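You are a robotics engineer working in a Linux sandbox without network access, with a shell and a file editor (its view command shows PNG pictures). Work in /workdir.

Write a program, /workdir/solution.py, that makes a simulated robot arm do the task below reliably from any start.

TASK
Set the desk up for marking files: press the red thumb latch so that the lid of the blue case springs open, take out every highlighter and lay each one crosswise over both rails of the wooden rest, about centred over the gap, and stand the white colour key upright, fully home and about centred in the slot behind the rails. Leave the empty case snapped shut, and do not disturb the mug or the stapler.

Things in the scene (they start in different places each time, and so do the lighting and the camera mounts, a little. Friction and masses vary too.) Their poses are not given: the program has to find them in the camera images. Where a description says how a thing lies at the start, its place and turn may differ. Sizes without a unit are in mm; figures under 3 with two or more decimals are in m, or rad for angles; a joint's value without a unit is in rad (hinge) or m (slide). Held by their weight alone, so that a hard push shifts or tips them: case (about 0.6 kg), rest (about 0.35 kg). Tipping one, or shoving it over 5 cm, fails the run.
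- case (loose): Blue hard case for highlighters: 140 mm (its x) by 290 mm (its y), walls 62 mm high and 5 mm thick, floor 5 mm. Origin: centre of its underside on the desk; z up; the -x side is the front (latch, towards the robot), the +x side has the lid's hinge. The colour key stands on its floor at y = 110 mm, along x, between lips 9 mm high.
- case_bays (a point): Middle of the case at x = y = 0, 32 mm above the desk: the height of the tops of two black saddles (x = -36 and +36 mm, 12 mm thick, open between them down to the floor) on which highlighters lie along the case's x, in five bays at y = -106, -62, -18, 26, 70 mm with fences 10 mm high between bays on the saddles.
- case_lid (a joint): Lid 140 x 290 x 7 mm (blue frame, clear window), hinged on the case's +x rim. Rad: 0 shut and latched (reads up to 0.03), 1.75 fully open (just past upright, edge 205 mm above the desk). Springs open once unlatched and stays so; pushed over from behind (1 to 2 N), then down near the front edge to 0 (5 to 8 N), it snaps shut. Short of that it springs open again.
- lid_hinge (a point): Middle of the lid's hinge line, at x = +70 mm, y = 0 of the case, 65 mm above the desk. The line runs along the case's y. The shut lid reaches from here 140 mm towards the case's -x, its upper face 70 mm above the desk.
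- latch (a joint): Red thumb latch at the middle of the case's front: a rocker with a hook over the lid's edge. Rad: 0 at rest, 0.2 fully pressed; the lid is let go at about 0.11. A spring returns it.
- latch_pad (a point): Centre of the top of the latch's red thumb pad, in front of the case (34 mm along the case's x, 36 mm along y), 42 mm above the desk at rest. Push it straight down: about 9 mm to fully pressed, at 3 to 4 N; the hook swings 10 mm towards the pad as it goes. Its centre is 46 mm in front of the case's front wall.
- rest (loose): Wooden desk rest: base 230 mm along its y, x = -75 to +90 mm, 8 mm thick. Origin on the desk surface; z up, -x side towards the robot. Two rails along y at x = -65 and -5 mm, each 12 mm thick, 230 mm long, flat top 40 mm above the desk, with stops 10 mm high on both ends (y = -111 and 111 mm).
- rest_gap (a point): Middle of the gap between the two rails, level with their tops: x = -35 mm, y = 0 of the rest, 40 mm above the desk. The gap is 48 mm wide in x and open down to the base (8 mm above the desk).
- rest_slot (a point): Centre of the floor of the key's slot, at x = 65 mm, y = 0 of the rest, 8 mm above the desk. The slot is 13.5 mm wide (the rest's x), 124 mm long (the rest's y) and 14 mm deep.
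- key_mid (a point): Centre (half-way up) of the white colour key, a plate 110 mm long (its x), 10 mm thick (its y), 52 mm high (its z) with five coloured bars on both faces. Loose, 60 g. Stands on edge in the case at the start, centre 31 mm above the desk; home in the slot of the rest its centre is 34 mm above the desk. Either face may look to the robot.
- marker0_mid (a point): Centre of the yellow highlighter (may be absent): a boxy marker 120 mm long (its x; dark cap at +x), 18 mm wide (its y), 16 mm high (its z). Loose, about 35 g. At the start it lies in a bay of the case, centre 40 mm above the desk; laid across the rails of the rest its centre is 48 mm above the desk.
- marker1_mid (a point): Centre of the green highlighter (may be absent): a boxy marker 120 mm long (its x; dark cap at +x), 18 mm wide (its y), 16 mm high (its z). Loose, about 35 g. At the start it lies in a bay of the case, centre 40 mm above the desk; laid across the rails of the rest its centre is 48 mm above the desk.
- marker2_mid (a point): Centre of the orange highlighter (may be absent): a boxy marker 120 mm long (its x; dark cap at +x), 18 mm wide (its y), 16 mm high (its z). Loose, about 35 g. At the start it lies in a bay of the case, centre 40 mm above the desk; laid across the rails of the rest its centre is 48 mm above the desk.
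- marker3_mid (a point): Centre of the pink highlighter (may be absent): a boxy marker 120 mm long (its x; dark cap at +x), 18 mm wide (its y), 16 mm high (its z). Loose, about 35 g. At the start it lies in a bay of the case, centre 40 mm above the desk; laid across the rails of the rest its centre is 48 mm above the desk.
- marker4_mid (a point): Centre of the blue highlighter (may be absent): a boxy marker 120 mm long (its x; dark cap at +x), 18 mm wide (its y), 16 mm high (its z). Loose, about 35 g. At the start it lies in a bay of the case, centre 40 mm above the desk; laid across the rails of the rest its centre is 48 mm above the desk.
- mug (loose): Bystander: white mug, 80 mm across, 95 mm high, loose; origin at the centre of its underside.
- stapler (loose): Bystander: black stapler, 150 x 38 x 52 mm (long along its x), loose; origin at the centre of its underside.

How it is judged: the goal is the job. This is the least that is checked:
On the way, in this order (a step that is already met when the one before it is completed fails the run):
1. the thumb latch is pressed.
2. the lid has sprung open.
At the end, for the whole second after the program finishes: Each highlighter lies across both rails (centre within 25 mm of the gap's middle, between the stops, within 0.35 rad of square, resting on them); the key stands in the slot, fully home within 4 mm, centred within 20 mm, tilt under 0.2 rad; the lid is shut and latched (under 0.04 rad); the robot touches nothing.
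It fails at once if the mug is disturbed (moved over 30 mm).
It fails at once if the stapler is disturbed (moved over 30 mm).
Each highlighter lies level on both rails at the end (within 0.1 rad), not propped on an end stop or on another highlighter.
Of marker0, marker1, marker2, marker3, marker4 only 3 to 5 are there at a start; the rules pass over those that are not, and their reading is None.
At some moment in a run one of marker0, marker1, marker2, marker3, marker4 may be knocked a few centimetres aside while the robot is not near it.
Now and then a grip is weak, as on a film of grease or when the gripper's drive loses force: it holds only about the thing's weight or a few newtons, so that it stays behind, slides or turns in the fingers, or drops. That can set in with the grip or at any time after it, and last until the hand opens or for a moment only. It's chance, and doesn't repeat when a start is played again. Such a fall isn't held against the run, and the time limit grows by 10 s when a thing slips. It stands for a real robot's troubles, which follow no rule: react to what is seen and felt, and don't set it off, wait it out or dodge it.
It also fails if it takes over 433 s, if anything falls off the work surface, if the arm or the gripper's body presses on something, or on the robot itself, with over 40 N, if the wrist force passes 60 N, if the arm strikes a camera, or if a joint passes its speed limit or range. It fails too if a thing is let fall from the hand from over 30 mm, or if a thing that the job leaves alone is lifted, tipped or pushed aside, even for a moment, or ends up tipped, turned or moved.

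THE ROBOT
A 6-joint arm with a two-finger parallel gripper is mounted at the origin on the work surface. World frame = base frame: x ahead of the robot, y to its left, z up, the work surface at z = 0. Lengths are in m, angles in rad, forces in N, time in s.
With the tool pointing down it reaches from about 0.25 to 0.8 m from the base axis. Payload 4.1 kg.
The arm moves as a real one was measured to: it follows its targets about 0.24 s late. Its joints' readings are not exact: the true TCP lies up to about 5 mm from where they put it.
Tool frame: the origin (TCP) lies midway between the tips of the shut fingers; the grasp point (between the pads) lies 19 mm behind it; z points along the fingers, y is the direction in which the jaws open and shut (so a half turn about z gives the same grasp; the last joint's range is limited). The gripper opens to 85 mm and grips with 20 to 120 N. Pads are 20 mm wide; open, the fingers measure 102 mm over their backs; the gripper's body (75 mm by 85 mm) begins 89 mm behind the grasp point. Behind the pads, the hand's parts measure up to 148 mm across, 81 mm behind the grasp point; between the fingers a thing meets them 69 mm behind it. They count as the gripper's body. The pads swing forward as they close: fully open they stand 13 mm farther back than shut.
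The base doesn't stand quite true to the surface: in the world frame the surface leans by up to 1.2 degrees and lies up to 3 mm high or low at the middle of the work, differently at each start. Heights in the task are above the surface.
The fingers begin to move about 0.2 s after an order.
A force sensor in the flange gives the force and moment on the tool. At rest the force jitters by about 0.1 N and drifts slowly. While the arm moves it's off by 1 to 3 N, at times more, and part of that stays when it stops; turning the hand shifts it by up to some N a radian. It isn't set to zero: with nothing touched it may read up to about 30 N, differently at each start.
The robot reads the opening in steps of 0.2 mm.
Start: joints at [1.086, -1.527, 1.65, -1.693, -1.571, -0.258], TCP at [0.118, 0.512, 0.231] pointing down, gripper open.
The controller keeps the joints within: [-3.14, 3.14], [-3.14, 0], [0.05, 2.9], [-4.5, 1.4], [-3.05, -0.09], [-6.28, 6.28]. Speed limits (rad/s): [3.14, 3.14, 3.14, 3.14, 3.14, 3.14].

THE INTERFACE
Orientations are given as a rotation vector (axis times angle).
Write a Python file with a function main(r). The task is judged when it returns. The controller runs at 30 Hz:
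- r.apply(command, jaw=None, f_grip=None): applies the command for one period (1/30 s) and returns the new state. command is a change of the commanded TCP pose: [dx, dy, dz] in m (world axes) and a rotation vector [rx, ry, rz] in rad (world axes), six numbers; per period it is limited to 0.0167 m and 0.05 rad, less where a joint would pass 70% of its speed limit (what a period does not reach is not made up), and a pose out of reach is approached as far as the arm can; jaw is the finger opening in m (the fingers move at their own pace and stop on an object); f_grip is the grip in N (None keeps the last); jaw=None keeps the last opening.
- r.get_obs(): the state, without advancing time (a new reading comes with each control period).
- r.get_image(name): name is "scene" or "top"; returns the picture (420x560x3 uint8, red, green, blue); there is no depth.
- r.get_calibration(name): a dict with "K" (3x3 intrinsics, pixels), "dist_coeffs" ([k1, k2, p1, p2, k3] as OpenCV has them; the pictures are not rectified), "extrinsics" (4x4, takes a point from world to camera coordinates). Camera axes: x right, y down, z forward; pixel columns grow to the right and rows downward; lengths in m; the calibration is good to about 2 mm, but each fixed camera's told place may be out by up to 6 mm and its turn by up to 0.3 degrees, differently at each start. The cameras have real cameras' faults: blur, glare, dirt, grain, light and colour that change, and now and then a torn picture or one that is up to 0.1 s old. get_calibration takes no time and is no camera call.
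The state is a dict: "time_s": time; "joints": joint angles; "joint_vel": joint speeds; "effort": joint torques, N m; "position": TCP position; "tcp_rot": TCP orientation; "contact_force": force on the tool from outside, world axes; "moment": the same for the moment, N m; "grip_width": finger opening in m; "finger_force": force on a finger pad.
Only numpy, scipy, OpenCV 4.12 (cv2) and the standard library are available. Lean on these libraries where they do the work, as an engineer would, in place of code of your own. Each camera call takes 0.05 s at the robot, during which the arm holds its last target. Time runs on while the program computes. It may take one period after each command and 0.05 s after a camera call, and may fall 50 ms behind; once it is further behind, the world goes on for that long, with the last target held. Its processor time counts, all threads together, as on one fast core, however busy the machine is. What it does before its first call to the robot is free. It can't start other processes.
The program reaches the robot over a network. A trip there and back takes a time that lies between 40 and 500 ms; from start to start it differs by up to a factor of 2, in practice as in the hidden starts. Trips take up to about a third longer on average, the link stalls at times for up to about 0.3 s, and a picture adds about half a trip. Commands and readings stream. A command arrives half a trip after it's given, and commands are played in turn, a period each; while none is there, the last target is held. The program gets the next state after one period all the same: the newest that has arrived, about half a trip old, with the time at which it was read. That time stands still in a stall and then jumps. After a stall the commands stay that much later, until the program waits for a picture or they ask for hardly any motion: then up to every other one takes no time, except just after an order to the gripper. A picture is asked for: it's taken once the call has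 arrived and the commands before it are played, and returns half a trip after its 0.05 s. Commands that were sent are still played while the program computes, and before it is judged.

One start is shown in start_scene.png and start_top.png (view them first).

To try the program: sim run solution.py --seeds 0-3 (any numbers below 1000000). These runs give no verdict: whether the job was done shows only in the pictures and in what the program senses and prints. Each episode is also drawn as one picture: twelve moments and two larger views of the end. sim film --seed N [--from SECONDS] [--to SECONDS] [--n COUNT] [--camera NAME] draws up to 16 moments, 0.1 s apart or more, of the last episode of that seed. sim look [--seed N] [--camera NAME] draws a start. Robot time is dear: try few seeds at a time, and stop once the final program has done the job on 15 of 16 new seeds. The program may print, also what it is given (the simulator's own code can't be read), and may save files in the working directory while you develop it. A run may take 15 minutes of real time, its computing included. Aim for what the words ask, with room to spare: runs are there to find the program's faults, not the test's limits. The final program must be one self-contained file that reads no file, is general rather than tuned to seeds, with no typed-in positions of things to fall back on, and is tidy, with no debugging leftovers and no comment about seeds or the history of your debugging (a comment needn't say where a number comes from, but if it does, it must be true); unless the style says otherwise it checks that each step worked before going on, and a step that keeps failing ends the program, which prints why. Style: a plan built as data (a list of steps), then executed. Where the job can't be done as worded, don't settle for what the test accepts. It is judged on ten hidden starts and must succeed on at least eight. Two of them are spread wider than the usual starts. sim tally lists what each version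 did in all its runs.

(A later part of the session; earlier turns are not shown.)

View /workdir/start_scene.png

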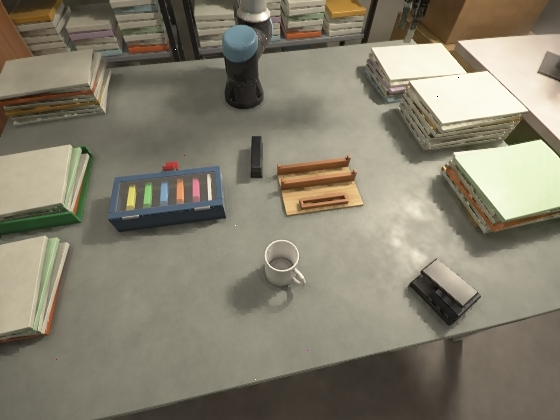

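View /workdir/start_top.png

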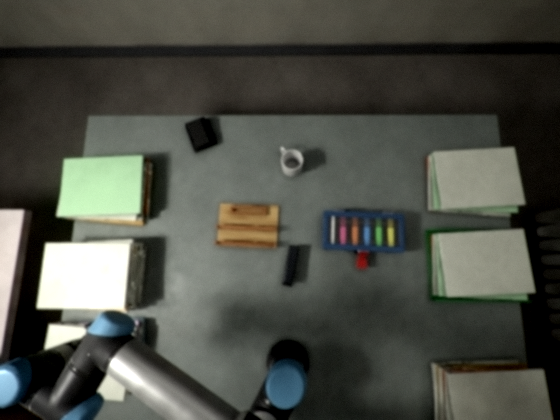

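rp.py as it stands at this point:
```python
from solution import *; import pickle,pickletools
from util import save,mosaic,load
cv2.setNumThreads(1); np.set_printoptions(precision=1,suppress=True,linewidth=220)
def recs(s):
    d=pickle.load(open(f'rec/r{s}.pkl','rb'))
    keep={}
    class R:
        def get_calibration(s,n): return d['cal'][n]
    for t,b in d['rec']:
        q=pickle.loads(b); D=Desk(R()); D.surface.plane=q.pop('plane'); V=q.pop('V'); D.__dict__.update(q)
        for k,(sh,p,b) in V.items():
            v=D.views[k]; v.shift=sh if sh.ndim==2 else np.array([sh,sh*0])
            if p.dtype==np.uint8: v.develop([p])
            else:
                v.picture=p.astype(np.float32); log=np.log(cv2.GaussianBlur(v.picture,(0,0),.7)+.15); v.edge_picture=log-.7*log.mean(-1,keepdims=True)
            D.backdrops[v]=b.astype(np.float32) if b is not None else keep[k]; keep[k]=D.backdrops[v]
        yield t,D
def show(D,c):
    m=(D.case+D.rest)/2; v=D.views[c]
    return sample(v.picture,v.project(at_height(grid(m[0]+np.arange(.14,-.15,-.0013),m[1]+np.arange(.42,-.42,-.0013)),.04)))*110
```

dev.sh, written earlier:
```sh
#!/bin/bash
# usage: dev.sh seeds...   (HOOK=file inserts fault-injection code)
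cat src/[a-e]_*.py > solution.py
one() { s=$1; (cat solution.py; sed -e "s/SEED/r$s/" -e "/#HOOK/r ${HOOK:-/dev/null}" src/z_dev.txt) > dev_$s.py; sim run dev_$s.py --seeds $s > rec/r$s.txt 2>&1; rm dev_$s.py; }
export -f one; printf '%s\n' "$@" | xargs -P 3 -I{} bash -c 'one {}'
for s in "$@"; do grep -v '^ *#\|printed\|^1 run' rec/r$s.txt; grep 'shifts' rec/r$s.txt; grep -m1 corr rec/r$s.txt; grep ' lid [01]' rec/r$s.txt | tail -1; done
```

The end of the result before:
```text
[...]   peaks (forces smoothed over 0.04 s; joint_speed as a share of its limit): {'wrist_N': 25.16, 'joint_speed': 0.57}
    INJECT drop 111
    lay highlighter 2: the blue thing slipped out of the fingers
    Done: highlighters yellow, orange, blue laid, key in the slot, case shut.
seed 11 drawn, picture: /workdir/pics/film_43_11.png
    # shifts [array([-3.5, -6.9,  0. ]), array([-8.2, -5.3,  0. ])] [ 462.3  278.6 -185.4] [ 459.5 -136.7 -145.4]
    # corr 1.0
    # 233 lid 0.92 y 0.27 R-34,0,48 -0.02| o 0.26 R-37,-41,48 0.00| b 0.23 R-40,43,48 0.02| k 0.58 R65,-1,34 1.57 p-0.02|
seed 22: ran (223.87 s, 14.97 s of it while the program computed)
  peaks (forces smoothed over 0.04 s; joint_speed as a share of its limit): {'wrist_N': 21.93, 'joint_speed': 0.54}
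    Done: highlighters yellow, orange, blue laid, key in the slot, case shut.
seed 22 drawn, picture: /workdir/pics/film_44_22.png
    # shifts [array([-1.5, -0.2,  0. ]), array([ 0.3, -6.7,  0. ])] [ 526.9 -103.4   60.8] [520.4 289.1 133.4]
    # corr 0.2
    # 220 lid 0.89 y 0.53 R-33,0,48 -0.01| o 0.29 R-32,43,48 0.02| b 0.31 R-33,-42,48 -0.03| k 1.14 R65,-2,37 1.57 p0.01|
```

```bash
cd /workdir; grep -h -A3 'INJECT' rec/r{7,11}.txt | cut -c1-150;  grep -h -A2 'held' rec/r{7,11,22}.txt | cut -c1-150; grep -h '(' rec/r{7,11,22}.txt | grep lid
cat > hook_drop.txt <<'E'
    rng=np.random.default_rng(int(r.get_calibration('top')['extrinsics'][2,3]*1e7)); st=dict(left=3,at=None,last=None)
    c0=Job.carry
    def carry(s,name,*a):
        if name!='key' and st['left'] and name!=st['last']: st['left']-=1; st['last']=name; st['at']=len(log)+rng.integers(58,98)
        return c0(s,name,*a)
    Job.carry=carry
    def drop(s,v,*a,**k):
        if st['at']==len(log): s.jaw=.021; print('INJECT drop',T())
        if st['at']==len(log)-10: s.jaw=0
    wrap(Arm,'tick',drop)
E
HOOK=hook_drop.txt ./dev.sh 2 9 14;  grep -h -A3 'INJECT' rec/r{2,9,14}.txt | grep ' lid '
```

```text
    INJECT drop 91
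    lay highlighter 1: the green thing slipped out of the fingers
    # feel 107 34.0 48.3 w0.0 f3
    # 113 lid 1.42 g 0.50 C-2,74,40 0.00| o 0.36 C-8,-16,40 0.03| b 0.30 C-5,-59,40 0.01| k 0.96 C-1,111,31 -0.01|
--
    INJECT drop 158
    lay highlighter 2: the blue thing slipped out of the fingers
    # 163 lid 1.43 g 0.48 R-33,2,48 -0.02| o 0.36 C-8,-16,40 0.02| b 0.33 R-43,-132,8 -0.07| k 0.97 C-1,111,31 -0.00|
    # feel 174 43.0 None w36.1 f0
--
    INJECT drop 111
    lay highlighter 2: the blue thing slipped out of the fingers
    # 119 lid 1.40 y 0.28 R-33,2,48 -0.01| o 0.13 C-2,-104,40 0.02| b 0.16 C1,71,40 -0.04| k 0.63 C2,111,31 -0.01|
    # feel 129 43.0 None w36.1 f0
    # held [ 65.  -57.2  59.1  65.   51.1  39.8] exp z 55.0
    # feel 266 24.0 28.1 w7.5 f51
    # 272 lid 1.42 g 0.53 R-32,2,48 -0.02| o 0.32 R-34,44,48 0.02| b 0.31 R-36,-42,48 -0.02| k 0.79 R65,3,33 1.57|
--
    # held [ 65.  -55.9  52.4  65.   54.1  55.6] exp z 55.0
    # feel 208 24.0 27.8 w7.5 f51
    # 214 lid 1.39 y 0.22 R-32,-0,48 0.03| o 0.22 R-36,-42,48 0.00| b 0.22 R-41,43,48 0.02| k 0.53 R65,-1,34 1.57 p-0.02|
--
    # held [ 65.  -63.6  57.3  65.   45.   40.1] exp z 55.0
    # feel 187 24.0 41.6 w7.5 f51
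    # held [ 65.  -47.5  26.1  65.   62.5  27.6] exp z 24.6
    # feel 195 24.0 28.1 w7.5 f51
    # 200 lid 1.36 y 0.53 R-34,0,48 -0.02| o 0.26 R-33,43,48 0.03| b 0.31 R-34,-42,48 -0.03| k 0.92 R65,-2,37 1.57 p0.01|
    # 72 lid 1.42 (y 0.017) g 0.51 C-3,72,40 0.01| o 0.35 C-8,-16,40 0.02| (p 0.006) b 0.30 C-4,-59,40 0.01| k 0.94 C1,111,31 -0.01|
    # 68 lid 1.35 y 0.08 C-4,-19,40 0.06| (g 0.003) o 0.11 C-2,-104,40 0.02| (p 0.036) b 0.11 C9,72,40 0.09| k 0.62 C-1,111,31 -0.01|
    # 70 lid 1.36 y 0.39 C-3,25,40 0.01| (g 0.011) o 0.32 C-6,-18,40 0.00| (p 0.006) b 0.32 C-6,-106,40 -0.01| k 0.83 C2,110,31 -0.00|
seed 2: ran (307.68 s, 23.03 s of it while the program computed)
  peaks (forces smoothed over 0.04 s; joint_speed as a share of its limit): {'wrist_N': 23.34, 'joint_speed': 0.55}
    INJECT drop 91
    lay highlighter 1: the blue thing slipped out of the fingers
    INJECT drop 112
    lay highlighter 1: the green thing slipped out of the fingers
    INJECT drop 170
    lay highlighter 2: the orange thing slipped out of the fingers
    Done: highlighters yellow, green, orange, blue laid, key in the slot, case shut.
seed 2 drawn, picture: /workdir/pics/film_46_2.png
    # shifts [array([-1.5,  1.1,  0. ]), array([4.9, 0.2, 0. ])] [ 491.7  324.8 -158.1] [ 512.9  -89.9 -176.2]
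    # corr -1.6
    # 303 lid 0.92 y 0.62 R-40,-41,48 -0.02| g 0.54 R-35,-1,48 0.01| o 0.42 R-46,68,48 -0.04| b 0.43 R-35,-83,48 0.02| k 1.00 R65,-0,34 1.57 p-0.02|
seed 9: ran (301.51 s, 23.25 s of it while the program computed)
  peaks (forces smoothed over 0.04 s; joint_speed as a share of its limit): {'wrist_N': 16.64, 'joint_speed': 0.53}
    INJECT drop 93
    lay highlighter 1: the pink thing slipped out of the fingers
    INJECT drop 119
    lay highlighter 2: the orange thing slipped out of the fingers
    INJECT drop 140
    lay highlighter 2: the yellow thing slipped out of the fingers
    Done: highlighters yellow, orange, pink, blue laid, key in the slot, case shut.
seed 9 drawn, picture: /workdir/pics/film_45_9.png
    # shifts [array([-0.8, -0.6,  0. ]), array([ 7.8, -2.4,  0. ])] [ 585.2 -120.6  111.3] [595.9 283.8 170.5]
    # corr 1.2
    # 297 lid 0.99 y 0.33 R-36,44,48 -0.02| o 0.17 R-37,-85,48 -0.00| p 0.42 R-35,-6,48 0.03| b 0.23 R-33,83,48 -0.02| k 0.70 R65,1,35 1.57 p-0.01|
seed 14: ran (332.46 s, 29.33 s of it while the program computed)
  peaks (forces smoothed over 0.04 s; joint_speed as a share of its limit): {'wrist_N': 20.2, 'joint_speed': 0.55}
    INJECT drop 98
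    lay highlighter 1: the yellow thing slipped out of the fingers
    INJECT drop 121
    lay highlighter 1: the green thing slipped out of the fingers
    INJECT drop 143
    lay highlighter 2: the orange thing slipped out of the fingers
    lay highlighter 4: the fingers found no room beside the yellow thing
    lay highlighter 4: the fingers found no room beside the yellow thing
    lay highlighter 4: the fingers found no room beside the yellow thing
    lay highlighter 4: the fingers found no room beside the yellow thing
    lay highlighter 4: the fingers found no room beside the yellow thing
    Stopped at 'lay highlighter 4': it failed 5 times, for the reasons above.
seed 14 drawn, picture: /workdir/pics/film_47_14.png
    # shifts [array([ 0.2, -0.3,  0. ]), array([-2.6, -1.6,  0. ])] [558.8 -94.8 148.9] [566.3 335.2  90. ]
    # corr 2.4
    # 328 lid 1.40 y 0.40 C0,97,50 0.04| g 0.50 R-33,-49,48 -0.04| o 0.25 R-29,23,48 -0.08| p 0.39 C-4,69,40 -0.01| b 0.35 R-31,86,48 -0.01| k 0.79 C0,110,31 0.01|
    # 97 lid 1.31 y 0.54 C4,71,40 -0.01| g 0.60 C-1,27,40 -0.01| o 0.40 C1,-107,40 -0.01| b 0.41 C37,-198,8 0.23| k 1.23 C1,110,31 -0.02|
    # 118 lid 1.33 y 0.51 C4,71,40 -0.00| g 0.53 R-42,-30,48 -0.36| o 0.41 C2,-107,40 -0.01| b 0.41 C37,-198,8 0.24| k 1.25 C1,110,31 -0.01|
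    # 176 lid 1.33 y 0.54 C4,70,40 0.00| g 0.56 R-35,-0,48 0.03| o 0.43 R-46,68,48 -0.05| b 0.41 C37,-197,8 0.23| k 1.26 C1,109,31 -0.01|
    # 100 lid 1.35 y 0.35 C4,-58,40 0.02| o 0.30 C2,-103,40 0.01| p 0.39 R-35,-7,48 0.03| b 0.30 C-3,-13,40 0.05| k 0.79 C1,112,31 0.01|
    # 125 lid 1.35 y 0.35 C4,-58,40 0.03| o 0.26 C6,201,8 0.05| p 0.39 R-34,-6,48 0.03| b 0.30 C-4,-14,40 0.02| k 0.79 C1,112,31 0.01|
    # 146 lid 1.35 y 0.35 R-49,-60,48 -0.43| o 0.25 C7,201,8 0.05| p 0.38 R-34,-6,48 0.01| b 0.30 C-4,-13,40 0.05| k 0.79 C1,112,31 0.01|
    # 104 lid 1.38 y 0.42 C-1,98,50 0.05| g 0.52 C3,-60,40 0.01| o 0.35 C3,-14,40 0.04| p 0.43 C-4,69,40 -0.01| b 0.32 C-1,29,40 0.01| k 0.86 C-2,111,31 0.02|
    # 126 lid 1.38 y 0.39 C-3,98,50 0.05| g 0.47 R-34,-49,48 -0.04| o 0.32 C3,-14,40 0.03| p 0.39 C-6,70,40 0.02| b 0.29 C1,29,40 0.03| k 0.77 C-2,111,31 0.01|
    # 156 lid 1.38 y 0.44 C-3,98,50 0.04| g 0.55 R-33,-49,48 -0.04| o 0.33 R-30,23,48 -0.08| p 0.49 C-4,69,40 -0.00| b 0.38 C-0,29,40 0.01| k 1.11 C-2,111,31 0.01|
```

```bash
cd /workdir; grep -h held rec/r{2,9}.txt; tail -22 rec/r14.txt | cut -c1-140; cat >> rp.py <<'E'
def crop(D,c,p,w=35,h=25,k=6,marks=None):
    v=D.views[c]; u,x=v.project(p).astype(int)-[w,h]; im=cv2.resize(v.picture[x:x+2*h,u:u+2*w]*120,None,fx=k,fy=k,interpolation=cv2.INTER_CUBIC)
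    if marks is not None:
        for q in ((v.project(marks)-[u,x]+.5)*k).astype(int): cv2.circle(im,tuple(map(int,q)),1,(0,255,0),-1)
    return im
E
python3 - <<'E'
from rp import *
ims=[]
for s in (7,22,9,2):
    for t,D in recs(s):
        if t[0]=='h': ims.append(crop(D,'scene',spot(D.rest,65,0,70)))
t,D=list(recs(14))[-1]; ims+=[crop(D,c,spot(D.case,0,90,50)) for c in D.views]
save('b.png',mosaic(ims,4))
E
```

View /workdir/b.png

```text
    # held [ 65.  -54.8  49.5  65.   55.1  52.6] exp z 55.0
    # held [ 65.  -56.   55.7  65.   53.7  48.4] exp z 55.0
    # feel 232 44.0 57.9 w30.1 f2
    # feel 238 44.0 56.7 w30.1 f2
    lay highlighter 4: the fingers found no room beside the yellow thing
    # 243 lid 1.39 y 0.44 C-1,97,50 0.04| g 0.54 R-33,-49,48 -0.04| o 0.37 R-29,23,48 -0.08| p 0.48 C-4,69,40 -0.01| b 0.33 R-31,86,48 -0.01
    # feel 255 44.0 57.8 w30.1 f2
    # feel 260 44.0 57.9 w30.1 f2
    # feel 266 44.0 56.7 w30.1 f3
    lay highlighter 4: the fingers found no room beside the yellow thing
    # 271 lid 1.40 y 0.37 C0,97,50 0.05| g 0.48 R-33,-49,48 -0.04| o 0.24 R-30,23,48 -0.08| p 0.36 C-4,69,40 0.00| b 0.34 R-32,86,48 -0.01| 
    # feel 283 44.0 57.8 w30.1 f2
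    # feel 288 44.0 57.9 w30.1 f2
    # feel 294 44.0 56.7 w30.1 f2
    lay highlighter 4: the fingers found no room beside the yellow thing
    # 299 lid 1.37 y 0.38 C0,97,50 0.04| g 0.48 R-33,-49,48 -0.03| o 0.23 R-29,23,48 -0.07| p 0.37 C-4,69,40 -0.00| b 0.34 R-32,86,48 -0.01|
    # feel 311 44.0 57.8 w30.1 f2
    # feel 317 44.0 57.9 w30.1 f2
    # feel 323 44.0 56.7 w30.1 f2
    lay highlighter 4: the fingers found no room beside the yellow thing
    # 328 lid 1.40 y 0.40 C0,97,50 0.04| g 0.50 R-33,-49,48 -0.04| o 0.25 R-29,23,48 -0.08| p 0.39 C-4,69,40 -0.01| b 0.35 R-31,86,48 -0.01|
    Stopped at 'lay highlighter 4': it failed 5 times, for the reasons above.
seed 14 drawn, picture: /workdir/pics/film_47_14.png
1 run
```

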